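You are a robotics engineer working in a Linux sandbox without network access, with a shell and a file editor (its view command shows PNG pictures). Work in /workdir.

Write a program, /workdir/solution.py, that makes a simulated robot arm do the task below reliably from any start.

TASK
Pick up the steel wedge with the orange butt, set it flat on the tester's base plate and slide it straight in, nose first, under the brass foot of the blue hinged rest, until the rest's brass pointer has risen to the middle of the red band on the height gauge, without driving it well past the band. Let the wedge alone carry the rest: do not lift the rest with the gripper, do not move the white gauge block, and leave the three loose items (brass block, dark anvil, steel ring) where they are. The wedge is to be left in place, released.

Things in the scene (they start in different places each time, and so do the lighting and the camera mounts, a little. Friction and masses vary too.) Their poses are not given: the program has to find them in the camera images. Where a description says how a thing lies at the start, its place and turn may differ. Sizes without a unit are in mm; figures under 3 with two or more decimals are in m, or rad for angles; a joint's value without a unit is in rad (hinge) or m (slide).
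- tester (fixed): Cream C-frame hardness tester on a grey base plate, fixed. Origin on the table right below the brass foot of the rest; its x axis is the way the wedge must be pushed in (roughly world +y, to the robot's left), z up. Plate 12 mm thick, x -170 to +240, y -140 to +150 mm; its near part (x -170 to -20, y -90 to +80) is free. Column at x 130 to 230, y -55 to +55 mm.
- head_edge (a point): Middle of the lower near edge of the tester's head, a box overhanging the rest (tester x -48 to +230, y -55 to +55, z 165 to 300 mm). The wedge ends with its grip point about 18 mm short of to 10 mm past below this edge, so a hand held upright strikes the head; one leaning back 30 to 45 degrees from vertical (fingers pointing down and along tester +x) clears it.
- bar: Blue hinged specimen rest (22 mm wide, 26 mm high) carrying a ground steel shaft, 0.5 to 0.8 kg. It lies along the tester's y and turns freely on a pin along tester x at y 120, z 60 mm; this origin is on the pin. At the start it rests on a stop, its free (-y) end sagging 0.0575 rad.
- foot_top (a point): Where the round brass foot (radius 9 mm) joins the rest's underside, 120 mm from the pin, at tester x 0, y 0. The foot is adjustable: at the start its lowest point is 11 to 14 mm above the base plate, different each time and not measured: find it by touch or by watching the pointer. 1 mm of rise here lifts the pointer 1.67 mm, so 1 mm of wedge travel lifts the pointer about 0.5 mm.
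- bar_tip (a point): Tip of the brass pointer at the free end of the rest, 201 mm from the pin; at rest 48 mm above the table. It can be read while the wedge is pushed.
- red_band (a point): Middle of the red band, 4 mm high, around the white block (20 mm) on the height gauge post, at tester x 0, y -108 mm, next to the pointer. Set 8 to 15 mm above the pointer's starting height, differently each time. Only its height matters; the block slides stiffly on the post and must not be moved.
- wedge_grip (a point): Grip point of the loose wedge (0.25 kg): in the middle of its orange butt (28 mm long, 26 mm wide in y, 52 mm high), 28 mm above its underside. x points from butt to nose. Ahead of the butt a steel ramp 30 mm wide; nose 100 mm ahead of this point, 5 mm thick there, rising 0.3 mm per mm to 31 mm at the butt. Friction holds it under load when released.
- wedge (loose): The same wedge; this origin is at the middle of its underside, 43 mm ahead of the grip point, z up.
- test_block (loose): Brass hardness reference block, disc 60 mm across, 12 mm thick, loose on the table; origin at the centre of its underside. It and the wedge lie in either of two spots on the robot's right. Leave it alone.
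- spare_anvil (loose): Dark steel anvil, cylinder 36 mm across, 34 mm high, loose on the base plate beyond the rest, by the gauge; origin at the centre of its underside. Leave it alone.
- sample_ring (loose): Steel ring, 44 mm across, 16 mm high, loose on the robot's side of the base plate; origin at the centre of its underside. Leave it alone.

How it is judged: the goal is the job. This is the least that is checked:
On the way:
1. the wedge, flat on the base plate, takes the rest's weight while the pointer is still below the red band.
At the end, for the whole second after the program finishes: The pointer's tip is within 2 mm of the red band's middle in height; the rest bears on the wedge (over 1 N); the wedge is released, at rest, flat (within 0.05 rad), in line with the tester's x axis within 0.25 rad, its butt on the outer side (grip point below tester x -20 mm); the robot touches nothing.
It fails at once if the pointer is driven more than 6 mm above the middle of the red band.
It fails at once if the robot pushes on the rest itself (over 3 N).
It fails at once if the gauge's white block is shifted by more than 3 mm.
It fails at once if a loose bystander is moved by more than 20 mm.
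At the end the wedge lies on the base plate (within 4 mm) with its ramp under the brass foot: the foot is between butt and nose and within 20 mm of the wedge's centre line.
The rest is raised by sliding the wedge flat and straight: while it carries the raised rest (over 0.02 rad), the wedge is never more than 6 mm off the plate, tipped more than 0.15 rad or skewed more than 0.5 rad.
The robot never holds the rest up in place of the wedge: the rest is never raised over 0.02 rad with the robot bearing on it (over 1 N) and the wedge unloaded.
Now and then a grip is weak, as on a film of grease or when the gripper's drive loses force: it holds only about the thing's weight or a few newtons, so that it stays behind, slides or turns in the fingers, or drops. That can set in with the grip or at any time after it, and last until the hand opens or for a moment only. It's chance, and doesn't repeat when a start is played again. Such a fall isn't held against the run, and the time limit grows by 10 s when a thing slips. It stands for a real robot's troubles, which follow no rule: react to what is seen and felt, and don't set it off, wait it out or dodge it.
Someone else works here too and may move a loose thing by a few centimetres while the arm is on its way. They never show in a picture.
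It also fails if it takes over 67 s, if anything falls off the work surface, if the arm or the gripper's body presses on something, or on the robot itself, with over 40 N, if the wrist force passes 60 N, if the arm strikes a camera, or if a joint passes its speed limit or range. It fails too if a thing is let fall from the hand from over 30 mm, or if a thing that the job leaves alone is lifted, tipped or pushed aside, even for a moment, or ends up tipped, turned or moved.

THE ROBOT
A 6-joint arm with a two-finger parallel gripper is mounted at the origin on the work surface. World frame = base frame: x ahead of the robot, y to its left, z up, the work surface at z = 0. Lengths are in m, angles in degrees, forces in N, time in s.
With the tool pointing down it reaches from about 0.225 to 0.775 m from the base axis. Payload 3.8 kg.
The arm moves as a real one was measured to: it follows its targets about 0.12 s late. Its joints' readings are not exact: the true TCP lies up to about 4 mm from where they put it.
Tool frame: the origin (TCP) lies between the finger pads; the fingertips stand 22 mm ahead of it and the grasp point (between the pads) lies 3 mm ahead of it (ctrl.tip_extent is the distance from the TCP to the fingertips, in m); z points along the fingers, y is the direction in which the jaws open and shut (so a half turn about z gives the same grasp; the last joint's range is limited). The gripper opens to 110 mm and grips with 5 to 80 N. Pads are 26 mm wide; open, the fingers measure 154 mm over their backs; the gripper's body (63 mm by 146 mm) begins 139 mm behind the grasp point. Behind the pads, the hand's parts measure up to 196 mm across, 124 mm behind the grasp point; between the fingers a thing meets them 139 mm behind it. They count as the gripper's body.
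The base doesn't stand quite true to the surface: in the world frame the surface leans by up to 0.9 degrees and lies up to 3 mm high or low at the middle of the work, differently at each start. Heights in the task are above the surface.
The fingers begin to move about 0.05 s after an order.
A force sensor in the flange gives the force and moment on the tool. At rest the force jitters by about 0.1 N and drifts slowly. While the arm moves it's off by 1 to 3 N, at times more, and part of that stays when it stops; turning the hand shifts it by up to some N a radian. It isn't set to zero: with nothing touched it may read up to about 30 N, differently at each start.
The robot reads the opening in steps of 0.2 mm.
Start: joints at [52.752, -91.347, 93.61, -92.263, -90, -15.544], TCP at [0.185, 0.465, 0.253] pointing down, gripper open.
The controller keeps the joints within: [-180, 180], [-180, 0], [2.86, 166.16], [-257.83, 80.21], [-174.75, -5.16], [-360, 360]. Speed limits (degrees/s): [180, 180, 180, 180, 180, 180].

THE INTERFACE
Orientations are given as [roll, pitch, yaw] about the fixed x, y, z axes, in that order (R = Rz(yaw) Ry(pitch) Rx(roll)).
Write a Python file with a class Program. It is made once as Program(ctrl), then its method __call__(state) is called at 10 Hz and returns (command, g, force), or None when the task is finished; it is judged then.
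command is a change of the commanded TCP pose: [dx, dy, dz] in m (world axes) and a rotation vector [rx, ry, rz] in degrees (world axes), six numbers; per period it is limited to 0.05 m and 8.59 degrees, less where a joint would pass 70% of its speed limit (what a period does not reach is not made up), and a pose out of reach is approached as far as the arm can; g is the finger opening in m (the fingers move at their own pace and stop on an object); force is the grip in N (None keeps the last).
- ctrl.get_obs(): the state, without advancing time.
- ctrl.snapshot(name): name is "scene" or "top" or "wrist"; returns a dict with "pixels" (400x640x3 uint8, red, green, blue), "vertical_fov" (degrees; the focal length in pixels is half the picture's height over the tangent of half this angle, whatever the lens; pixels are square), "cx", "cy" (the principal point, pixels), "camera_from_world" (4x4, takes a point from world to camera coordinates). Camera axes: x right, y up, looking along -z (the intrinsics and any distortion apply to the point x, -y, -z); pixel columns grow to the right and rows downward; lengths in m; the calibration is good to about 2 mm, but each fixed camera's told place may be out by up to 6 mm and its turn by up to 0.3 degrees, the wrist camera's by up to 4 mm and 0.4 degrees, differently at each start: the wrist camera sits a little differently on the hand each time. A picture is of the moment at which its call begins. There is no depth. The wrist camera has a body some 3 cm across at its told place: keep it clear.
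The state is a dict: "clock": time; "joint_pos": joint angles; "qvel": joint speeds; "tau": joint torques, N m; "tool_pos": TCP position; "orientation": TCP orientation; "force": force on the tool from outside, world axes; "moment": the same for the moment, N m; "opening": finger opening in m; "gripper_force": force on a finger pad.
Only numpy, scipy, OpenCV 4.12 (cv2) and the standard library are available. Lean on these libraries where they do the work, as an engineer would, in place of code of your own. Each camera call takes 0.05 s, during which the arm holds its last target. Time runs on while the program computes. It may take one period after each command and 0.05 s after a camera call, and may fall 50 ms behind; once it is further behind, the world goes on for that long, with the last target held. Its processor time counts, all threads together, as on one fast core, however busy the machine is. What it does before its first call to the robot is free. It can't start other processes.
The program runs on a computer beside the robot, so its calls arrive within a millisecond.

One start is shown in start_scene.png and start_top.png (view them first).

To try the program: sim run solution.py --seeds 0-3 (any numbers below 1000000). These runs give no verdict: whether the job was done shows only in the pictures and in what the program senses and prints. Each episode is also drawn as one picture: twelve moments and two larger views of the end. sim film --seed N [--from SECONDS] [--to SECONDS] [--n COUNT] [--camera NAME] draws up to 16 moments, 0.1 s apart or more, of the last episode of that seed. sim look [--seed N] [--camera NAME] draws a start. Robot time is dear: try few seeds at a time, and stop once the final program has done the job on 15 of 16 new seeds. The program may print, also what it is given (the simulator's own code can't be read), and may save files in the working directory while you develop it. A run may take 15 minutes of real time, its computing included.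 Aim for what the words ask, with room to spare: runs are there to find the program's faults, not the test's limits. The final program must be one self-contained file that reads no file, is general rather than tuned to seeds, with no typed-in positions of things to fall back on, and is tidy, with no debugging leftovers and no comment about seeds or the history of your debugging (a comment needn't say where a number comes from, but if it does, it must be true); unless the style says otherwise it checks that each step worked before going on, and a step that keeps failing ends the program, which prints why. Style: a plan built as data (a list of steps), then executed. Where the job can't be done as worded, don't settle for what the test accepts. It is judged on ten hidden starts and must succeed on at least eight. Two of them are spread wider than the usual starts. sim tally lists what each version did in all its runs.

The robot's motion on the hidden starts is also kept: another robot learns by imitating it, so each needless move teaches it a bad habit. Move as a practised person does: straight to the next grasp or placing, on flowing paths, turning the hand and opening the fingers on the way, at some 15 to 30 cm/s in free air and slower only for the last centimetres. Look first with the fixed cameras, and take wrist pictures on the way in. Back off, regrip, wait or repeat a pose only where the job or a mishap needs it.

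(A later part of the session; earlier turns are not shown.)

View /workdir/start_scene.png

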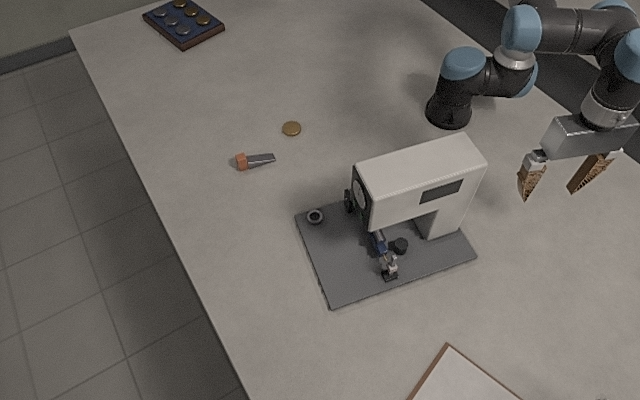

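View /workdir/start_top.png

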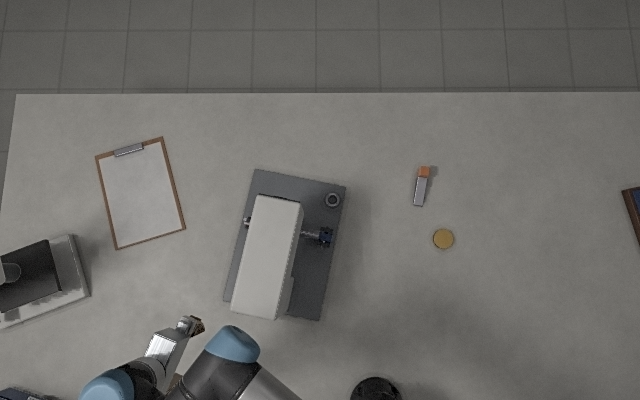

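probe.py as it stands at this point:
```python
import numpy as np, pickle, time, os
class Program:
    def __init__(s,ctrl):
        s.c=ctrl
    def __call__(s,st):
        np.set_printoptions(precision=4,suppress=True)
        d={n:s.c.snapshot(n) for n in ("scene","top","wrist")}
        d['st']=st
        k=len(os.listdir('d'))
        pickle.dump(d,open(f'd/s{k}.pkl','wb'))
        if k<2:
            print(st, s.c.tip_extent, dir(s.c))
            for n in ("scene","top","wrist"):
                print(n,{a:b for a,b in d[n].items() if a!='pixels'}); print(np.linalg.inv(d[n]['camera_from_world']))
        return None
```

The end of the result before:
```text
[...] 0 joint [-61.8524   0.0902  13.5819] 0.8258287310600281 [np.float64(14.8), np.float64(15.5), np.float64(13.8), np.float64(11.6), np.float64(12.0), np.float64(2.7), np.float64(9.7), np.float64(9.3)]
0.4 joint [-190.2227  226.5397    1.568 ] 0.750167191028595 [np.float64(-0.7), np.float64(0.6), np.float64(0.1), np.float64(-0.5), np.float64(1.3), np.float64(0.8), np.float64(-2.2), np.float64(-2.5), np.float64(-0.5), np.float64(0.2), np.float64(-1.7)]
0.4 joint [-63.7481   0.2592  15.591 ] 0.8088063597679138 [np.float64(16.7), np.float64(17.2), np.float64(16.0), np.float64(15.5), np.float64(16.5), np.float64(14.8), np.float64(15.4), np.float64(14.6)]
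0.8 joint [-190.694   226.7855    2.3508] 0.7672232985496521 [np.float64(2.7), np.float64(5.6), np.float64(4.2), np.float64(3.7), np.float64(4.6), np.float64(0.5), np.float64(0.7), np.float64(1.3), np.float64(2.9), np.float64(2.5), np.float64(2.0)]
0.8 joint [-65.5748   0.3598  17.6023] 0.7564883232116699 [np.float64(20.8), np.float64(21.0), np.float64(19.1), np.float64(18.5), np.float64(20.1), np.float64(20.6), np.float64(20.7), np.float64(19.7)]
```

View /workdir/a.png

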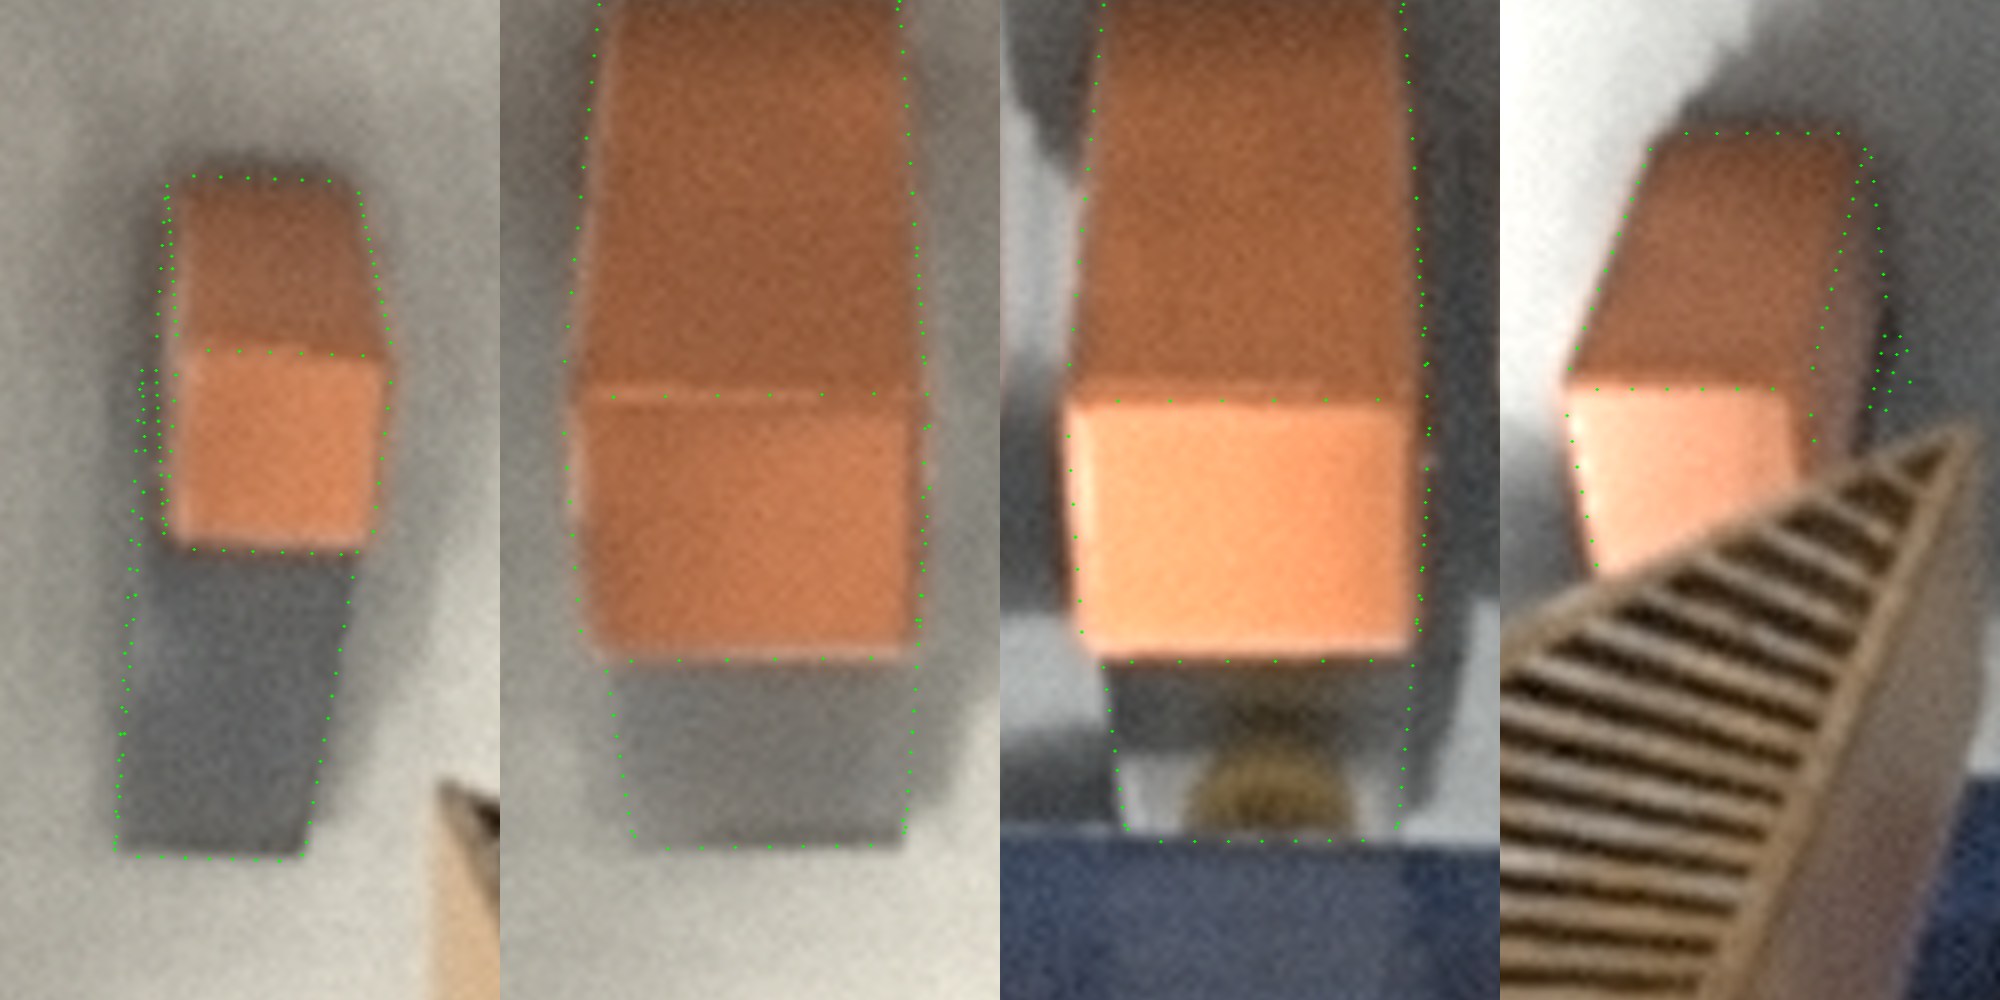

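```bash
cd /workdir; cat > solution.py <<'E'
"""Slide a wedge under the tester's hinged rest until the pointer stands at the red band.

The tester and the wedge are found with the fixed cameras and then tracked with the wrist
camera by fitting their edges. The wedge is held by its butt with the hand leaning back and the
wrist camera on the side away from the tester's head. The band's height above the pointer is read
in passing; during the push the rest's rise is watched between the fingers.

Poses are 4x4 matrices, lengths are in m (solids are written in mm), angles in rad.
The wedge's frame has its origin on the underside below the grip point, x towards the nose.
"""
from collections import Counter, namedtuple

import cv2
import numpy as np
from numpy.linalg import inv, norm
from scipy.ndimage import gaussian_filter1d
from scipy.optimize import least_squares
from scipy.spatial import ConvexHull
from scipy.spatial.transform import Rotation

MM = 1e-3
PERIOD, SNAPSHOT_TIME, LAST_RETRY_TIME = 0.1, 0.05, 55.0

PLATE_TOP = 0.012
HEAD_FRONT = -0.048
PIN_Y, PIN_Z, POINTER_ARM, REST_SAG = 0.120, 0.060, 0.201, 0.0575
POINTER_PER_TRAVEL = 0.5
REST_EDGE_X, REST_EDGE_Z = -0.01065, -0.01265   # the rest's rounded lower near edge, from its axis
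BAND_FACE_X, BAND_Y = -0.0104, -0.108

GRASP_POINT = np.array([-0.009, 0.0, 0.034])    # on the butt: the pads stay behind the wider ramp
MAX_LEAN = 24                                   # degrees
SET_DOWN_X = -0.115                             # the nose is just short of the rest
CARRY_Z = 0.046                                 # low, yet over the ring on the plate
CROSSING_Z = 0.355                              # TCP height over the tester's head
APPROACH_OPENING, FULL_OPENING = 0.070, 0.110
CARRY_GRIP, SLIDE_GRIP = 60.0, 15.0             # N; the light grip lets the wedge settle flat
POINTER_AIM, POINTER_ACCEPT = 0.0003, 0.0012


class Mishap(Exception):
    """A step did not work."""


# ---------------------------------------------------------------- geometry

def pose(position=(0, 0, 0), rotvec=(0, 0, 0)):
    T = np.eye(4)
    T[:3, :3] = Rotation.from_rotvec(rotvec).as_matrix()
    T[:3, 3] = position
    return T


def rotvec_of(T):
    return Rotation.from_matrix(T[:3, :3]).as_rotvec()


def yaw_of(T):
    return np.arctan2(T[1, 0], T[0, 0])


def levelled(T):
    return pose(T[:3, 3], (0, 0, yaw_of(T)))


def apply(T, points):
    return np.asarray(points) @ T[:3, :3].T + T[:3, 3]


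def between(A, B, share):
    """The pose that lies the given share of the way from A to B."""
    step = inv(A) @ B
    return A @ pose(share * step[:3, 3], share * rotvec_of(step))


def hand_on_wedge(lean):
    """The tool's pose in the wedge's frame; the wrist camera is on the tool's -x side."""
    s, c = np.sin(lean), np.cos(lean)
    T = np.eye(4)
    T[:3, :3] = [[c, 0, s], [0, -1, 0], [s, 0, -c]]
    T[:3, 3] = GRASP_POINT - 0.003 * T[:3, 2]
    return T


class Solid:
    """A convex body with the eight corners (mm) of a box, possibly tapered."""

    def __init__(self, corners):
        self.corners = np.array(corners, float) * MM
        self.planes = np.unique(ConvexHull(self.corners).equations.round(6), axis=0)
        self.edges = [(self.corners[a], self.corners[a | bit])
                      for a in range(8) for bit in (1, 2, 4) if not a & bit]

    def hides(self, eye, points, margin):
        normals = self.planes[:, :3]
        start = normals @ eye + self.planes[:, 3] - margin
        rate = (points - eye) @ normals.T
        t = -start / np.where(rate == 0, 1e-12, rate)
        enter, leave = np.where(rate < 0, t, 0).max(1), np.where(rate >= 0, t, 1).min(1)
        return enter < np.minimum(leave, 1)

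    def distance(self, points):
        """Distance of points from the body's bounding box."""
        return norm(points - np.clip(points, self.corners.min(0), self.corners.max(0)), axis=-1)


def box(xs, ys, zs):
    return Solid([(x, y, z) for x in xs for y in ys for z in zs])


PLATE = box((-170, 240), (-140, 150), (0, 12))
HEAD = box((-48, 230), (-55, 55), (165, 300))
COLUMN = box((130, 230), (-55, 55), (12, 165))
BUTT = box((-13.4, 13.4), (-12.4, 12.4), (0, 51.4))     # rounded edges make it look this small
RAMP = Solid([(x, y, z) for x, top in ((13.4, 31), (100, 5)) for y in (-15, 15) for z in (0, top)])
HAND_BODY = box((-25, 25), (-90, 90), (-200, -143))
BODY_CORNER, FINGER_CORNER = np.array([0.0315, 0, -0.136]), np.array([0.013, 0, 0.022])


def hand_solids(opening):
    """The parts of the hand that stand in the wrist camera's view, in the tool frame."""
    gap = opening / 2 / MM
    solids = [HAND_BODY]
    for side in (-1, 1):
        solids.append(Solid([(x, side * (gap + y), z) for x in (-13, 13)
                             for z, thick in ((22, 2), (-105, 36)) for y in (0, thick)]))
        solids.append(box((-15, 15), (side * (gap + 10), side * (gap + 38)), (-143, -105)))
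    return solids


def arm_fits(hand, tester):
    """Whether the arm reaches a tool pose with a bent elbow and its upper arm clear of the head."""
    upper, fore, offset, wrist_link, tool_length = 0.425, 0.392, 0.134, 0.1, 0.32
    shoulder, up = np.array([0, 0, 0.163]), np.array([0, 0, 1.0])
    wrist = hand[:3, 3] - tool_length * hand[:3, 2]
    turn = np.arctan2(wrist[1], wrist[0]) - np.arcsin(min(offset / norm(wrist[:2]), 1))
    ahead = np.array([np.cos(turn), np.sin(turn), 0])
    left = np.cross(up, ahead)
    link = np.cross(hand[:3, 2], left)
    span = wrist - offset * left - wrist_link * link / norm(link) - shoulder
    length = norm(span)
    if length > 0.805:
        return False
    rise = (np.arctan2(span @ up, span @ ahead)
            + np.arccos((upper ** 2 + length ** 2 - fore ** 2) / (2 * upper * length)))
    elbow = shoulder + upper * (np.cos(rise) * ahead + np.sin(rise) * up)
    axis = np.vstack([np.linspace(shoulder, elbow, 30) + offset * left,
                      np.linspace(elbow, elbow + offset * left, 8)])
    return HEAD.distance(apply(inv(tester), axis)).min() > 0.08


def trajectory(waypoints, period, acceleration=0.7):
    """Poses, one per period, along (pose, speed) waypoints with rounded corners, rest to rest."""
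    origin = pose(rotvec=rotvec_of(waypoints[0][0]))
    lever = 0.2                                  # a turn counts as this much travel per rad
    knots = np.array([np.r_[T[:3, 3], lever * rotvec_of(T @ origin.T), v] for T, v in waypoints])
    knots = knots[np.r_[True, norm(np.diff(knots[:, :6], axis=0), axis=1) > 1e-4]]
    if len(knots) < 2:
        return [waypoints[-1][0]]
    u = np.linspace(0, 1, 30)[1:, None]
    pieces = [knots[:1]]
    for a, b, c in zip(knots, knots[1:], knots[2:]):
        before, after = norm((a - b)[:6]), norm((c - b)[:6])
        radius = min(before / 2, after / 2, 0.08)
        enter, leave = b + (a - b) * radius / before, b + (c - b) * radius / after
        pieces += [pieces[-1][-1] * (1 - u) + enter * u,
                   enter * (1 - u) ** 2 + 2 * u * (1 - u) * b + leave * u ** 2]
    path = np.vstack(pieces + [pieces[-1][-1] * (1 - u) + knots[-1] * u])
    path = path[np.r_[True, norm(np.diff(path[:, :6], axis=0), axis=1) > 1e-7]]

    steps = np.diff(path[:, :6], axis=0)
    ds = norm(steps, axis=1)
    bend = norm(np.diff(steps / ds[:, None], axis=0), axis=1) / ds[1:]
    speed = np.r_[0, np.minimum(path[1:-1, 6], np.sqrt(1.5 * acceleration / (bend + 1e-6))), 0]
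    for i, d in enumerate(ds):
        speed[i + 1] = min(speed[i + 1], np.sqrt(speed[i] ** 2 + 2 * acceleration * d))
    for i, d in reversed(list(enumerate(ds))):
        speed[i] = min(speed[i], np.sqrt(speed[i + 1] ** 2 + 2 * acceleration * d))
    time = np.r_[0, np.cumsum(2 * ds / (speed[1:] + speed[:-1]))]
    ticks = np.linspace(0, time[-1], int(np.ceil(time[-1] / period)) + 1)[1:]
    samples = np.stack([np.interp(ticks, time, column) for column in path.T], 1)
    return [pose(s[:3], s[3:6] / lever) @ origin for s in samples]


# ---------------------------------------------------------------- vision

class View:
    """A picture with its camera; blockers are (solid, pose) pairs that stand in the view."""

    def __init__(self, shot, correction=np.eye(4), hand=None, blockers=()):
        self.rgb = shot["pixels"].astype(np.float32)
        self.focal = 0.5 * self.rgb.shape[0] / np.tan(np.radians(shot["vertical_fov"]) / 2)
        self.centre = np.array([shot["cx"], shot["cy"]])
        self.from_world = np.asarray(shot["camera_from_world"]) @ correction
        self.eye = inv(self.from_world)[:3, 3]
        self.hand, self.blockers = hand, list(blockers)

    def project(self, points):
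        p = apply(self.from_world, points)
        return self.centre + self.focal * p[..., :2] * [1, -1] / np.maximum(-p[..., 2:], MM)

    def point_at_height(self, pixel, z):
        ray = np.r_[(pixel - self.centre) * [1, -1] / self.focal, -1] @ self.from_world[:3, :3]
        return self.eye + ray * (z - self.eye[2]) / ray[2]

    def sample(self, pixels):
        return cv2.remap(self.rgb, pixels.astype(np.float32), None, cv2.INTER_LINEAR,
                         borderMode=cv2.BORDER_REPLICATE)

    def sees(self, T, points, own_solids=()):
        """Which points of a body at pose T are in the picture and not hidden."""
        world = apply(T, points)
        pixels = self.project(world)
        seen = ((pixels > 4) & (pixels < np.array(self.rgb.shape[1::-1]) - 5)).all(1)
        eye = apply(inv(T), self.eye)
        for solid in own_solids:
            seen &= ~solid.hides(eye, points, -0.3 * MM)
        for solid, place in self.blockers:
            to_local = inv(place)
            seen &= ~solid.hides(apply(to_local, self.eye), apply(to_local, world), MM)
        return seen


def blueness(rgb):
    return (rgb[..., 2] - rgb[..., 0]) / (rgb[..., 2] + rgb[..., 0] + 20)


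def orangeness(rgb):
    return 3 * (rgb[..., 0] - 2 * rgb[..., 1] + rgb[..., 2]) / (rgb.sum(-1) + 30)


def peak_position(response, coordinates, score=None):
    """Interpolated place and height of the best peak in each row of a response."""
    rows = np.arange(len(response))
    i = (response if score is None else score)[:, 1:-1].argmax(1) + 1
    a, b, c = response[rows, i - 1], response[rows, i], response[rows, i + 1]
    shift = np.clip(0.5 * (a - c) / np.minimum(a - 2 * b + c, -1e-9), -0.5, 0.5)
    return coordinates[i] + shift * (coordinates[1] - coordinates[0]), b * (b >= np.maximum(a, c))


class Outline:
    """Points on a body's edges, to be found in pictures.

    With a colour measure, only a rise of that colour towards each edge's `inward` side counts,
    which shadows cannot imitate; without one, any contrast does.
    """

    def __init__(self, edges, spacing, solids=(), colour=None, inward=None):
        counts = [int(np.clip(norm(b - a) / spacing, 2, 24)) for a, b in edges]
        self.points = np.vstack([np.linspace(a, b, n + 2)[1:-1] for (a, b), n in zip(edges, counts)])
        self.along = np.repeat([(b - a) / norm(b - a) for a, b in edges], counts, axis=0)
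        self.inward = None if colour is None else np.repeat(inward, counts, axis=0)
        self.solids, self.colour = solids, colour

    def find(self, view, T, chosen, reach):
        """Search `reach` pixels across the edges: (pixels, normals, offsets, weights)."""
        points = self.points[chosen]
        pixels = view.project(apply(T, points))
        tangents = view.project(apply(T, points + MM * self.along[chosen])) - pixels
        tangents /= norm(tangents, axis=1, keepdims=True) + 1e-9
        normals = tangents[:, ::-1] * [1, -1]
        if self.colour:
            inward = view.project(apply(T, points + MM * self.inward[chosen])) - pixels
            normals *= np.sign((inward * normals).sum(1, keepdims=True))
        across = np.arange(-reach - 1, reach + 1.1, 0.5)
        lines = pixels[:, None] + across[:, None] * normals[:, None]
        shifts = (-3, -1.5, 0, 1.5, 3) if self.colour else (-1.5, 0, 1.5)
        profiles = np.mean([view.sample(lines + s * tangents[:, None]) for s in shifts], 0)
        if self.colour:
            rise = 8 * gaussian_filter1d(self.colour(profiles), 2.4, axis=1, order=1, mode="nearest")
            offsets, strength = peak_position(rise, across)
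            return pixels, normals, offsets, np.clip((strength - 0.015) / 0.08, 0, 1)
        change = 2 * np.gradient(np.log(profiles + 15), axis=1)
        grey = change.mean(2, keepdims=True)
        contrast = np.sqrt(grey[..., 0] ** 2 + 3 * ((change - grey) ** 2).sum(2))
        peaks = contrast >= np.maximum(np.roll(contrast, 1, 1), np.roll(contrast, -1, 1))
        score = peaks * np.minimum(contrast, 0.3) * np.exp(-(across / reach) ** 2)
        offsets, strength = peak_position(contrast, across, score)
        return pixels, normals, offsets, np.clip((strength - 0.02) / 0.08, 0, 1)


class Track:
    """The pose of a body at rest, fitted to its outline in all the pictures accepted so far."""

    def __init__(self, outline, guess, spread):
        self.outline, self.guess, self.spread = outline, guess, np.array(spread)
        self.pose, self.sightings, self.quality = guess, [], 0.0

    def update(self, view, reaches, least_quality=0.0):
        """Add a picture if enough of the outline is found in it; returns whether it was."""
        seen = view.sees(self.pose, self.outline.points, self.outline.solids)
        if seen.sum() < 12:
            return False
        T, points = self.pose, self.outline.points[seen]
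        for reach in reaches:
            pixels, normals, offsets, weights = self.outline.find(view, T, seen, reach)
            # Each edge found gives a plane through the camera, scaled to yield pixels off the edge.
            side = ((pixels - view.centre) * normals).sum(1) + offsets
            depth = -apply(view.from_world @ T, points)[:, 2:]
            planes = np.c_[view.focal * normals * [1, -1], side] / depth @ view.from_world[:3]
            sighting = np.c_[points, planes, weights]
            T = self._solve(np.vstack(self.sightings + [sighting]), T, 0.3 * reach)
        self.quality = np.mean(np.minimum(2 * weights, 1) * (np.abs(self._misses(sighting, T)) < 1.2))
        if self.quality < least_quality:
            return False
        self.pose = T
        self.sightings = self.sightings[-15:] + [sighting]
        return True

    @staticmethod
    def _misses(rows, T):
        return (apply(T, rows[:, :3]) * rows[:, 3:6]).sum(1) + rows[:, 6]

    def _solve(self, rows, start, tolerance):
        def residuals(x):
            miss = self._misses(rows, self.guess @ pose(*np.split(x * self.spread, 2)))
            robust = np.sign(miss) * tolerance * np.sqrt(np.log1p((miss / tolerance) ** 2))
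            return np.r_[0.6 * np.sqrt(rows[:, 7]) * robust, x]

        step = inv(self.guess) @ start
        x = np.r_[step[:3, 3], rotvec_of(step)] / self.spread
        x = least_squares(residuals, x, ftol=1e-3, max_nfev=12).x
        return self.guess @ pose(*np.split(x * self.spread, 2))


def segments(*pairs):
    return [(np.array(a) * MM, np.array(b) * MM) for a, b in pairs]


def rest_edge(y):
    """Points at tester y on the lower near edge of the rest, while it lies on its stop."""
    y = np.asarray(y)
    return np.stack([np.full_like(y, REST_EDGE_X), y, PIN_Z + REST_EDGE_Z - REST_SAG * (PIN_Y - y)], -1)


WEDGE_OUTLINE = Outline(BUTT.edges + RAMP.edges, 0.005, (BUTT, RAMP))
BUTT_ENDS = Outline(segments(((-13.4, -7, 0), (-13.4, 7, 0)), ((13.4, -7, 51.4), (13.4, 7, 51.4))),
                    0.004, colour=orangeness, inward=[(0, 0, 1), (-1, 0, 0)])
TESTER_FAR = Outline(PLATE.edges + HEAD.edges, 0.015, (PLATE, HEAD, COLUMN))
TESTER_NEAR = Outline(
    segments(((-170, -140, 0), (-170, 150, 0)), ((-170, -140, 12), (-25, -140, 12)),
             ((-170, 150, 12), (-25, 150, 12))) + [tuple(rest_edge([-0.06, 0.095]))],
    0.006, (PLATE, HEAD), blueness, [(1, 0, 0), (0, 1, 0), (0, -1, 0), (0, 0, 1)])


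def find_tester(top, scene):
    """The tester's pose: a search for its dark plate and bright head from above, then edge fits."""
    cell, border = 0.005, 60
    xs, ys = np.arange(-0.1, 1.1, cell), np.arange(-0.7, 0.9, cell)
    grid_x, grid_y = np.meshgrid(xs, ys)
    layers = []
    for solid, polarity in ((PLATE, 1), (HEAD, -1)):
        height = np.full_like(grid_x, solid.corners[-1, 2])
        plan = np.log(top.sample(top.project(np.dstack([grid_x, grid_y, height]))).mean(2) + 5)
        slopes = np.gradient(cv2.GaussianBlur(plan, (0, 0), 1.2))[::-1]
        layers.append((solid.corners[[1, 5, 7, 3], :2], polarity * np.clip(slopes, -0.05, 0.05)))
    best_score, guess = -np.inf, None
    for yaw in np.radians(np.arange(0, 360, 4)):
        score = np.zeros((len(ys) - 2 * border, len(xs) - 2 * border), np.float32)
        for corners, (slope_x, slope_y) in layers:
            corners = corners @ pose(rotvec=(0, 0, yaw))[:2, :2].T
            for a, b in zip(corners, np.roll(corners, -1, 0)):
                dx, dy = ((b - a) / norm(b - a)).tolist()
                outward = dy * slope_x - dx * slope_y
                for point in np.linspace(a, b, int(norm(b - a) / 0.04) + 2)[1:-1]:
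                    i, j = np.round(point / cell).astype(int) + border
                    score += outward[j:j + score.shape[0], i:i + score.shape[1]]
        _, peak, _, (i, j) = cv2.minMaxLoc(score)
        if peak > best_score:
            best_score, guess = peak, pose((xs[i + border], ys[j + border], 0), (0, 0, yaw))
    fits = []
    for view in (top, scene):
        track = Track(TESTER_FAR, guess, [0.02, 0.02, 0.001, 0.002, 0.002, 0.1])
        if track.update(view, (6, 4, 3, 2), 0.45):
            fits.append(levelled(track.pose))
    return between(fits[0], fits[-1], 0.5) if fits else None


def orange_spots(view, height):
    """World points at the given height behind the orange patches of about the butt's size."""
    r, g, b = cv2.split(cv2.blur(view.rgb, (2, 2)))
    mask = (r > 1.22 * g) & (r - g > 1.15 * (g - b)) & (r > 0.35 * np.median(r[::8, ::8]))
    mask = cv2.morphologyEx(mask.astype(np.uint8), cv2.MORPH_OPEN, np.ones((3, 3), np.uint8))
    _, _, stats, centres = cv2.connectedComponentsWithStats(mask)
    spots = []
    for area, centre in zip(stats[1:, cv2.CC_STAT_AREA], centres[1:]):
        point = view.point_at_height(centre, height)
        if 3e-4 < area * (norm(point - view.eye) / view.focal) ** 2 < 4e-3 and norm(point[:2]) < 0.85:
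            spots.append(point)
    return spots


def find_wedge(view, surface_at):
    """A Track of the upright wedge in a picture, or None; surface_at gives the height under a point."""
    ramp = np.flatnonzero(WEDGE_OUTLINE.points[:, 0] > 0.03)[::4]
    found = []
    for spot in orange_spots(view, 0.028):
        floor = surface_at(spot)
        spot = view.point_at_height(view.project(spot), floor + 0.028)
        guesses = [pose((*spot[:2], floor), (0, 0, yaw)) for yaw in np.radians(np.arange(0, 360, 8))]
        scores = np.array([WEDGE_OUTLINE.find(view, T, ramp, 4)[3].mean() for T in guesses])
        scores *= scores >= np.maximum(np.roll(scores, 1), np.roll(scores, -1))
        for i in np.argsort(-scores)[:2]:
            track = Track(WEDGE_OUTLINE, guesses[i], [0.01, 0.01, 0.003, 0.004, 0.004, 0.2])
            if track.update(view, (6, 3, 2), 0.55):
                found.append(track)
    return max(found, key=lambda track: track.quality, default=None)


def find_camera_mount(view, opening):
    """Where the fingers appear to be in the tool frame, which gives the wrist camera's misplacement."""
    edges = []
    for y in (-opening / 2 / MM, opening / 2 / MM):
        edges += segments(((-13, y, 21), (13, y, 21)), ((13, y, 21), (13, y, -70)),
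                          ((-13, y, 21), (-13, y, -70)))
    track = Track(Outline(edges, 0.005), view.hand, [0.003] * 3 + [0.004] * 3)
    return inv(view.hand) @ track.pose if track.update(view, (10, 8, 5, 3, 2), 0.5) else None


def rest_rise(view, tester, ys):
    """(y, how far the rest's edge is above its stop) from the edge points in view, or None."""
    heights = np.arange(-0.008, 0.020, 0.00025)
    edge = rest_edge(ys)
    columns = edge[:, None] + heights[:, None] * [0, 0, 1]
    rgb = view.sample(view.project(apply(tester, columns)))
    blue = cv2.blur(rgb[..., 2] - rgb[..., 0], (1, 3))
    slope = gaussian_filter1d(blue, 5, axis=1, order=1, mode="nearest")
    slope *= view.sees(tester, columns.reshape(-1, 3), (HEAD,)).reshape(slope.shape)
    rises, strength = peak_position(slope, heights)
    good = strength > 0.35
    for margin in (-0.002, 0.002):
        good &= view.sees(tester, edge + (rises[:, None] + margin) * [0, 0, 1], (HEAD,))
    if good.sum() < 5:
        return None
    good &= np.abs(rises - np.median(rises[good])) < 0.001
    return (ys[good].mean(), rises[good].mean()) if good.sum() >= 5 else None


def band_height(view, tester):
    """Height of the middle of the red band in the tester's frame, or None if it is not in view."""
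    heights = np.arange(0.046, 0.074, 0.00025)
    ys = BAND_Y + np.linspace(-0.006, 0.006, 9)
    face = np.array([[(BAND_FACE_X, y, z) for z in heights] for y in ys])
    rgb = view.sample(view.project(apply(tester, face))).mean(0)
    red = rgb[:, 0] - rgb[:, 1]
    red -= np.median(red)
    middle = heights[red.argmax()]
    corners = np.array([(BAND_FACE_X, y, middle + dz) for y in ys[[0, -1]] for dz in (-0.004, 0.004)])
    if red.max() < 12 or not view.sees(tester, corners, (HEAD,)).all():
        return None
    weights = np.maximum(red - 0.3 * red.max(), 0) * (np.abs(heights - middle) < 0.006)
    return np.average(heights, weights=weights)


def read_gauge(view, tester):
    """How far the pointer is below the middle of the band, or None if the two are not in view."""
    band = band_height(view, tester)
    rest = None if band is None else rest_rise(view, tester, np.arange(-0.058, -0.025, 0.001))
    if rest is None:
        return None
    y, rise = rest
    return band - (PIN_Z - POINTER_ARM * (REST_SAG - rise / (PIN_Y - y)))


# ---------------------------------------------------------------- the plan

Step = namedtuple("Step", "name recovery tries")

# When a step fails, its recovery is run and the plan is taken up again at `approach`.
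PLAN = [
    Step("survey", recovery=["survey"], tries=2),
    Step("approach", recovery=["relocate"], tries=4),
    Step("grasp", recovery=["let_go", "relocate"], tries=4),
    Step("carry", recovery=["put_down", "let_go", "relocate"], tries=4),
    Step("seat", recovery=["put_down", "let_go", "relocate"], tries=3),
    Step("push", recovery=["let_go", "relocate"], tries=4),
    Step("release", recovery=["let_go", "relocate"], tries=2),
    Step("check", recovery=["relocate"], tries=3),
]


class Program:
    """Runs PLAN. Each step is a generator that yields one command per period or raises Mishap."""

    def __init__(self, ctrl):
        self.ctrl = ctrl
        self.state = self.target = None          # the latest state; the commanded tool pose
        self.opening, self.grip = FULL_OPENING, CARRY_GRIP
        self.mount = np.eye(4)                   # correction of the wrist camera's told place
        self.tester = self.wedge = None          # Tracks
        self.held = None                         # the tool's pose in the wedge's frame
        self.butt_marks = None                   # where the held butt's ends are in the picture
        self.gauge_views = []
        self.needed_rise = self.rise_zero = None
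        self.free_force = None                   # force reading with the wedge hanging free
        self.commands = self.execute()

    def __call__(self, state):
        self.state = state
        if self.target is None:
            self.target = self.hand()
        return next(self.commands, None)

    def execute(self):
        queue, failures = list(PLAN), Counter()
        while queue:
            step = queue.pop(0)
            try:
                yield from getattr(self, step.name)()
            except Mishap as mishap:
                failures[step.name] += 1
                print(f"{self.state['clock']:.1f} s, {step.name}: {mishap}")
                if failures[step.name] >= step.tries or self.state["clock"] > LAST_RETRY_TIME:
                    print(f"Giving up: '{step.name}' keeps failing or time is short ({mishap}).")
                    return
                queue = [Step(name, [name], 2) for name in step.recovery] + PLAN[1:]

    # ------------------------------------------------------------ moving and sensing

    def hand(self, state=None):
        state = state or self.state
        turn = Rotation.from_euler("xyz", state["orientation"], degrees=True)
        return pose(state["tool_pos"], turn.as_rotvec())

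    def command(self, target=None):
        """The command that takes the commanded pose to `target`, or holds it."""
        target = self.target if target is None else target
        change = np.r_[target[:3, 3] - self.target[:3, 3], np.degrees(rotvec_of(target @ inv(self.target)))]
        self.target = target
        return change, self.opening, self.grip

    def halt(self):
        """The command that stops the lagging arm about where it is."""
        return self.command(between(self.target, self.hand(), 0.7))

    def move(self, *waypoints):
        for target in trajectory([(self.target, waypoints[0][1]), *waypoints], PERIOD):
            yield self.command(target)

    def look(self, holding=False):
        """A wrist picture, corrected for the camera's mount."""
        state = self.ctrl.get_obs()
        shot = self.ctrl.snapshot("wrist")
        hand = self.hand(state)
        blockers = [(solid, hand) for solid in hand_solids(state["opening"])]
        if holding:
            blockers += [(solid, hand @ inv(self.held)) for solid in (BUTT, RAMP)]
        return View(shot, hand @ self.mount @ inv(hand), hand, blockers)

    def on_tester(self, x, y, z):
        """A level pose in line with the tester, at a point of its frame."""
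        return levelled(self.tester.pose @ pose((x, y, z)))

    def in_tester(self, T):
        return inv(self.tester.pose) @ T

    def surface_at(self, point):
        x, y, _ = apply(inv(self.tester.pose), point)
        on_plate = PLATE.distance(np.array([x, y, 0])) == 0
        return apply(self.tester.pose, (x, y, PLATE_TOP if on_plate else 0))[2]

    def lined_up(self):
        """Whether the wedge lies on the plate where it can be pushed in."""
        wedge = self.in_tester(self.wedge.pose)
        x, y, _ = wedge[:3, 3]
        return -0.15 < x < 0 and abs(y) < 0.007 and abs(yaw_of(wedge)) < 0.08

    def watch_tester(self, view):
        """Refine the tester's pose and keep the pictures that show the gauge, until the push begins."""
        if self.needed_rise is None:
            reaches = (4, 2) if len(self.tester.sightings) > 2 else (18, 8, 4, 2)
            self.tester.update(view, reaches, 0.3)
            if read_gauge(view, self.tester.pose) is not None:
                self.gauge_views.append(view)

    def watch_wedge(self, view):
        """Refine the wedge's pose, or find it anew if it was moved; returns whether it was seen."""
        centre = apply(self.wedge.pose, (0, 0, 0.027))
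        in_place = any(norm(spot - centre) < 0.005 for spot in orange_spots(view, centre[2]))
        if self.wedge.sightings and in_place and self.wedge.update(view, (3, 2), 0.5):
            return True
        found = find_wedge(view, self.surface_at)
        if found is None:
            return False
        shift = inv(self.wedge.pose) @ found.pose
        unmoved = self.wedge.sightings and norm(shift[:2, 3]) < 0.004 and abs(yaw_of(shift)) < 0.05
        if not (unmoved and self.wedge.update(view, (3, 2), 0.5)):
            self.wedge = found
        return True

    def find_butt_marks(self, view):
        _, _, offsets, weights = BUTT_ENDS.find(view, view.hand @ inv(self.held), slice(None), 12)
        return np.median(np.where(weights > 0.2, offsets, np.inf).reshape(2, -1), axis=1)

    def has_slipped(self, view, pixels):
        """Whether the wedge is gone or has shifted in the wrist picture by more than `pixels`."""
        shift = np.abs(self.find_butt_marks(view) - self.butt_marks).max()
        return self.state["opening"] < 0.02 or shift > pixels

    def carry_route(self, start):
        """(wedge pose, speed) waypoints from where it lies to just above the plate before the foot."""
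        x, y, _ = self.in_tester(start)[:3, 3]
        route = []
        if y < 0.16 and x > SET_DOWN_X - 0.005:              # its nose may be under the rest
            route.append((pose((0, 0, 0.002)) @ start, 0.05))
            start = pose(self.tester.pose[:3, 0] * (SET_DOWN_X - 0.015 - x)) @ start
            route.append((pose((0, 0, 0.002)) @ start, 0.1))
        on_free_part = abs(y) < 0.05
        route.append((pose((0, 0, 0.012 if on_free_part else CARRY_Z)) @ start, 0.15))
        if y > 0.22:                                         # round the rest's hinge
            route.append((self.on_tester(-0.14, 0.18, CARRY_Z + 0.004), 0.22))
        if y > 0.09:
            route.append((self.on_tester(-0.136, 0.065, CARRY_Z), 0.16))
        if not on_free_part:
            route.append((self.on_tester(SET_DOWN_X - 0.004, 0, CARRY_Z - 0.006), 0.14))
        return route + [(self.on_tester(SET_DOWN_X, 0, PLATE_TOP + 0.005), 0.05)]

    def choose_grasp(self):
        """The grasp leaning furthest from the head with which the arm can make the moves to come."""
        wedge = levelled(self.wedge.pose)
        places = [wedge] + ([] if self.lined_up() else [T for T, _ in self.carry_route(wedge)])
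        reserve = pose((-0.006, 0, 0))
        for lean in range(MAX_LEAN, -1, -1):
            held = hand_on_wedge(np.radians(lean))
            if all(arm_fits(place @ reserve @ held, self.tester.pose) for place in places):
                return held
        raise Mishap("the wedge or the tester is out of the arm's reach")

    def approach_route(self, grasp):
        """(tool pose, speed) waypoints to a grasp, over the tester's head if it is in the way."""
        start, above = self.target, grasp @ pose((0, 0, -0.085))
        offset = inv(grasp) @ start
        if norm(offset[:2, 3]) < 0.012 and abs(yaw_of(offset)) < 0.15 and norm(offset[:3, 3]) < 0.085:
            return [(start, 0.1), (grasp, 0.06)]
        route = [(start, 0.28)]
        if start[2, 3] < grasp[2, 3] + 0.05:
            route.append((start @ pose((0, 0, -0.06)), 0.15))
        shares = np.linspace(0, 1, 100)
        line = np.linspace(start[:3, 3], above[:3, 3], len(shares))
        line[:, 2] = HEAD.corners[:, 2].mean()
        over = np.flatnonzero(HEAD.distance(apply(inv(self.tester.pose), line)) < 0.105)
        if len(over) and self.in_tester(start)[0, 3] > 0.1:
            upright = levelled(grasp) @ hand_on_wedge(0)
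            for i, lean_share in ((over[0], 0), (over[-1], 0.3)):
                crossing = between(start, between(upright, grasp, lean_share), shares[i])
                crossing[:3, 3] = *line[i, :2], CROSSING_Z
                route.append((crossing, 0.28))
        return route + [(above, 0.18), (grasp, 0.05)]

    # ------------------------------------------------------------ the steps

    def survey(self):
        """Find the tester and the wedge with the fixed cameras; calibrate the wrist camera."""
        top, scene = View(self.ctrl.snapshot("top")), View(self.ctrl.snapshot("scene"))
        tester = find_tester(top, scene)
        if tester is None:
            raise Mishap("the tester is not to be seen")
        self.tester = Track(TESTER_NEAR, tester, [0.008, 0.008, 0.004, 0.008, 0.008, 0.01])
        self.find_wedge_from_afar(top, scene)
        mount = find_camera_mount(self.look(), self.state["opening"])
        if mount is None:
            raise Mishap("the fingers are not to be seen in the wrist picture")
        self.mount = mount
        yield from ()

    def find_wedge_from_afar(self, *views):
        for view in views:
            found = find_wedge(view, self.surface_at)
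            if found:
                self.wedge = Track(WEDGE_OUTLINE, found.pose, found.spread)
                return
        raise Mishap("no upright wedge is to be seen")

    def approach(self):
        """Bring the open fingers round the butt, steering by wrist pictures on the way in."""
        self.held, self.opening = self.choose_grasp(), APPROACH_OPENING
        planned = aimed = levelled(self.wedge.pose)
        grasp = planned @ self.held
        path = trajectory(self.approach_route(grasp), PERIOD)
        tick, unseen = 0, 0
        while path:
            to_go = norm(path[0][:3, 3] - grasp[:3, 3])
            if to_go < 0.38 and tick % 2 == 0:
                view = self.look()
                unseen = 0 if self.watch_wedge(view) else unseen + 1
                if to_go > 0.12:
                    self.watch_tester(view)
            tick += 1
            wedge = levelled(self.wedge.pose)
            miss = norm((inv(aimed) @ wedge)[:3, 3])
            if to_go < 0.08 and unseen > 1:
                raise Mishap("the wedge is not where it was seen")
            if to_go < 0.04 and miss > 0.012:
                raise Mishap("the wedge was moved")
            aimed = between(aimed, wedge, min(0.5, 0.012 / max(miss, MM)))
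            yield self.command(aimed @ inv(planned) @ path[0])
            if to_go > 0.09 or miss < 0.012:                 # come down only when over the wedge
                path.pop(0)

    def grasp(self):
        """Close on the butt and note how it sits between the fingers."""
        self.watch_wedge(self.look())
        grasp = levelled(self.wedge.pose) @ self.held
        if norm(grasp[:3, 3] - self.target[:3, 3]) > 0.006:
            raise Mishap("the wedge is not between the fingers")
        yield self.command(grasp)
        self.opening, self.grip = 0.0, CARRY_GRIP
        for _ in range(10):
            before = self.state["opening"]
            yield self.command()
            if self.state["opening"] < 0.035 and before - self.state["opening"] < 0.001:
                break
        self.butt_marks = self.find_butt_marks(self.look())
        if not 0.022 < self.state["opening"] < 0.0275 or np.abs(self.butt_marks).max() > 8:
            raise Mishap(f"the butt is not well gripped (opening {self.state['opening'] / MM:.1f} mm)")
        self.free_force = self.state["force"] - [0, 0, 2.5]

    def carry(self):
        """Carry the wedge low to the plate, watching the grip and reading the gauge in passing."""
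        if self.lined_up():
            return
        yield from self.carry_along(self.carry_route(levelled(self.wedge.pose)))
        if self.needed_rise is None and not self.gauge_views:
            lookout = self.on_tester(-0.136, 0.15, CARRY_Z + 0.025)
            route = self.carry_route(pose((0, 0, -CARRY_Z)) @ lookout)
            yield from self.carry_along(route[-2:0:-1] + route)
            if not self.gauge_views:
                raise Mishap("the gauge could not be read")

    def carry_along(self, route):
        waypoints = [(self.target, route[0][1])] + [(T @ self.held, speed) for T, speed in route]
        planned = aimed = self.on_tester(SET_DOWN_X, 0, PLATE_TOP)
        path = trajectory(waypoints, PERIOD + SNAPSHOT_TIME)
        for i, target in enumerate(path):
            if i > 2:                                        # first lift straight
                aimed = between(aimed, self.on_tester(SET_DOWN_X, 0, PLATE_TOP), 0.5)
            yield self.command(aimed @ inv(planned) @ target)
            view = self.look(holding=True)
            if self.has_slipped(view, 2.5):
                yield self.halt()
                raise Mishap("the wedge slipped in the fingers")
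            if norm(self.state["force"] - self.free_force) > 18:
                yield self.halt()
                raise Mishap("the wedge ran into something")
            self.watch_tester(view)

    def seat(self):
        """Lower the wedge until the plate is felt."""
        if self.lined_up():
            return
        place = self.on_tester(SET_DOWN_X, 0, PLATE_TOP) @ self.held
        target = place.copy()
        target[2, 3] = self.target[2, 3]
        yield self.command(target)
        self.free_force, free_moment = self.state["force"], self.state["moment"]
        while (self.state["force"][2] - self.free_force[2] < 3
               and norm(self.state["moment"] - free_moment) < 0.4):
            if self.target[2, 3] < place[2, 3] - 0.009:
                raise Mishap("the plate was not felt")
            yield self.command(pose((0, 0, -0.0012)) @ self.target)
        if self.state["tool_pos"][2] > place[2, 3] + 0.006:
            raise Mishap("the wedge touched down too high")
        self.grip = SLIDE_GRIP
        yield self.command(pose((0, 0, self.state["tool_pos"][2] - self.target[2, 3] - 0.0004)) @ self.target)

    def pointer_rise(self, view):
        """The pointer's rise, by the part of the rest that shows between the fingers, or None."""
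        rest = rest_rise(view, self.tester.pose, np.arange(-0.025, 0.02, 0.001))
        return None if rest is None else rest[1] * POINTER_ARM / (PIN_Y - rest[0])

    def room_ahead(self):
        """How much further the hand may go before its body nears the head or a finger the rest."""
        hand = self.in_tester(self.target)
        return min(HEAD_FRONT - 0.005 - apply(hand, BODY_CORNER)[0], -0.019 - apply(hand, FINGER_CORNER)[0])

    def push(self):
        """Slide the wedge in, lightly pressed on the plate, until the pointer has risen to the band."""
        if self.needed_rise is None:
            readings = [read_gauge(view, self.tester.pose) for view in self.gauge_views]
            readings = [r for r in readings if r is not None and 0.005 < r < 0.018]
            if not readings:
                raise Mishap("the gauge could not be read")
            self.needed_rise = np.median(readings)
        self.grip = SLIDE_GRIP
        ahead = self.tester.pose[:3, 0] * [1, 1, 0]
        zeros, unseen, step = [], 0, 0.0
        for _ in range(70):
            view = self.look()
            wedge = view.hand @ inv(self.held)
            rise = self.pointer_rise(view)
            if rise is not None and self.in_tester(wedge)[0, 3] < -0.088:    # not yet at the foot
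                zeros.append(rise)
                self.rise_zero = np.median(zeros[-4:])
            force = self.state["force"] - self.free_force
            self.wedge = Track(WEDGE_OUTLINE, levelled(wedge), self.wedge.spread)
            if abs(force @ ahead) > 25:
                yield self.command(pose(-0.003 * np.sign(step) * ahead) @ self.target)
                raise Mishap("the push is blocked")
            if self.has_slipped(view, 9):
                raise Mishap("the fingers slid along the wedge")
            if rise is None or self.rise_zero is None:
                unseen, step = unseen + 1, 0.0
                if unseen > 4:
                    raise Mishap("the rest is not to be seen between the fingers")
            else:
                short = self.needed_rise - (rise - self.rise_zero)
                if abs(short) < POINTER_AIM and abs(step) < 0.001:
                    return
                lag = (self.target[:3, 3] - view.hand[:3, 3]) @ ahead
                step = np.clip(0.7 * (short / POINTER_PER_TRAVEL - lag) + 0.0005 * np.sign(short),
                               -0.002, min(0.005, step + 0.002))
                if step > self.room_ahead() < 0.0002:
                    raise Mishap("the hand needs to lean further back to clear the head")
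                step = min(step, self.room_ahead())
            lift = np.clip((force[2] - 5) * 0.03 * MM, -0.2 * MM, 0.4 * MM)
            yield self.command(pose(step * ahead + [0, 0, lift]) @ self.target)
        raise Mishap("the pointer does not come to the band")

    def let_go(self):
        self.opening = max(self.opening, APPROACH_OPENING)
        for _ in range(10):
            yield self.command()
            if self.state["opening"] > 0.04:
                return
        raise Mishap("the fingers do not open")

    def release(self):
        """Let go and draw back to where the gauge shows between the open fingers."""
        self.opening = FULL_OPENING
        yield from self.let_go()
        back = self.target @ pose((0, 0, -0.045))
        lookout = pose(-0.05 * self.tester.pose[:3, 1]) @ self.target @ pose((0, 0, -0.075))
        yield from self.move((back, 0.15), (lookout, 0.15))

    def check(self):
        """Read the pointer against the band, with the wedge alone carrying the rest."""
        yield self.command()
        views = [self.look() for _ in range(2)]
        readings = [r for r in (read_gauge(view, self.tester.pose) for view in views) if r is not None]
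        if not readings:
            raise Mishap("the gauge could not be read")
        short, rise = np.mean(readings), self.pointer_rise(views[-1])
        if abs(short) > POINTER_ACCEPT:
            if rise is not None:
                self.needed_rise = rise - self.rise_zero + short
            raise Mishap(f"the pointer is {-short / MM:+.1f} mm from the middle of the band")
        print(f"Done: the pointer rose {self.needed_rise / MM:.1f} mm "
              f"and is {-short / MM:+.1f} mm from the middle of the band.")

    # ------------------------------------------------------------ recovery

    def put_down(self):
        """Lower a badly held wedge where it came from or on the plate's free part, whichever is safer."""
        if self.state["opening"] < 0.02:
            return
        here = self.target @ inv(self.held)
        place = levelled(self.wedge.pose)
        if self.in_tester(here)[1, 3] < 0.13 and norm((here - place)[:2, 3]) > 0.02:
            place = self.on_tester(SET_DOWN_X - 0.012, 0, PLATE_TOP)
        route = [(self.target, 0.15)]
        if norm((here - place)[:2, 3]) > 0.02:               # its nose may hang down
            raised = pose((0, 0, 0.02)) @ self.target
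            over = place @ self.held
            over[2, 3] = raised[2, 3]
            route += [(raised, 0.15), (over, 0.08)]
        for target in trajectory(route + [(place @ self.held, 0.04)], PERIOD):
            if self.state["opening"] < 0.02:
                break
            if norm((target - place @ self.held)[:2, 3]) < 0.005:
                self.grip = SLIDE_GRIP
            if norm(self.state["force"] - self.free_force) > 15:
                yield self.halt()
                break
            yield self.command(target)
        yield self.command()
        self.wedge = Track(WEDGE_OUTLINE, place, self.wedge.spread)

    def relocate(self):
        """Find the wedge again: from here, else from higher up, else with the fixed cameras."""
        self.wedge = Track(WEDGE_OUTLINE, self.wedge.pose, self.wedge.spread)
        self.opening = max(self.opening, APPROACH_OPENING)
        yield self.command()
        if self.watch_wedge(self.look()):
            return
        yield from self.move((self.target @ pose((0, 0, -0.05)), 0.15),
                             (pose((0, 0, 0.04)) @ self.target @ pose((0, 0, -0.05)), 0.15))
        if not self.watch_wedge(self.look()):
            self.find_wedge_from_afar(View(self.ctrl.snapshot("scene")), View(self.ctrl.snapshot("top")))
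E
cat > off.py <<'E'
import pickle,time,numpy as np
from solution import *
np.set_printoptions(precision=2,suppress=True,linewidth=170)
class C:
    def __init__(s,d): s.d=d
    def get_obs(s): return s.d['st']
    def snapshot(s,n): return s.d[n]
def mk(st,sh,mount,held=None):
    p=Program(C({'st':st,'wrist':sh}));p.mount=mount;p.held=held;return p.look(held is not None)
def fmt(T): return '%s %s'%(T[:3,3]*1000,np.degrees(rotvec_of(T)))
if __name__=='__main__':
  for k in range(10):
    d=pickle.load(open(f'd/s{k}.pkl','rb'));p=Program(C(d));p.state=d['st'];p.target=p.hand();t=time.process_time()
    list(p.survey());h=p.choose_grasp()
    print(k,fmt(p.tester.pose),'| W',fmt(p.in_tester(p.wedge.pose)),'| m',p.mount[:3,3]*1e3,'lean',round(np.degrees(np.arcsin(h[0,2]))),round(time.process_time()-t,2))
    w=find_wedge(View(d['scene']),p.surface_at);print('      scene',w and (fmt(p.in_tester(w.pose)),round(w.quality,2)),find_wedge(View(d['top']),p.surface_at).quality)
  e=pickle.load(open('e0.pkl','rb'));P=[q for q in e['pics'] if q[1]=='wrist'];Te=e['tester']
  d=pickle.load(open('d/s0.pkl','rb'))
  for first in (1,13):
    p=Program(C(d));p.state=d['st'];p.target=p.hand();list(p.survey());p.held=hand_on_wedge(np.radians(22))@pose((0,0,.008))
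    for i in range(first,65):
        v=mk(P[i][2],P[i][3],p.mount,p.held if 12<i<25 else None);t=time.process_time();s=''
        if i<12: s+='W %s %s q%.2f '%(p.watch_wedge(v),fmt(inv(Te)@p.wedge.pose),p.wedge.quality)
        if i<6 or 12<i<25: p.watch_tester(v);s+='T %s q%.2f'%(fmt(inv(Te)@p.tester.pose),p.tester.quality)
        g=read_gauge(v,p.tester.pose);r=p.pointer_rise(v)
        if i<25 or i%3==0 or i>54: print(i,s,'gauge',g and round(g*1e3,2),'rise',r and round(r*1e3,2),p.find_butt_marks(v) if i>11 else '',round(time.process_time()-t,3))
    print([round(1e3*read_gauge(v,p.tester.pose),2) for v in p.gauge_views])
E
OMP_NUM_THREADS=1 python3 off.py
```

```text
Traceback (most recent call last):
  File "/workdir/off.py", line 14, in <module>
    list(p.survey());h=p.choose_grasp()
    ~~~~^^^^^^^^^^^^
  File "/workdir/solution.py", line 662, in survey
    raise Mishap("the fingers are not to be seen in the wrist picture")
solution.Mishap: the fingers are not to be seen in the wrist picture
```

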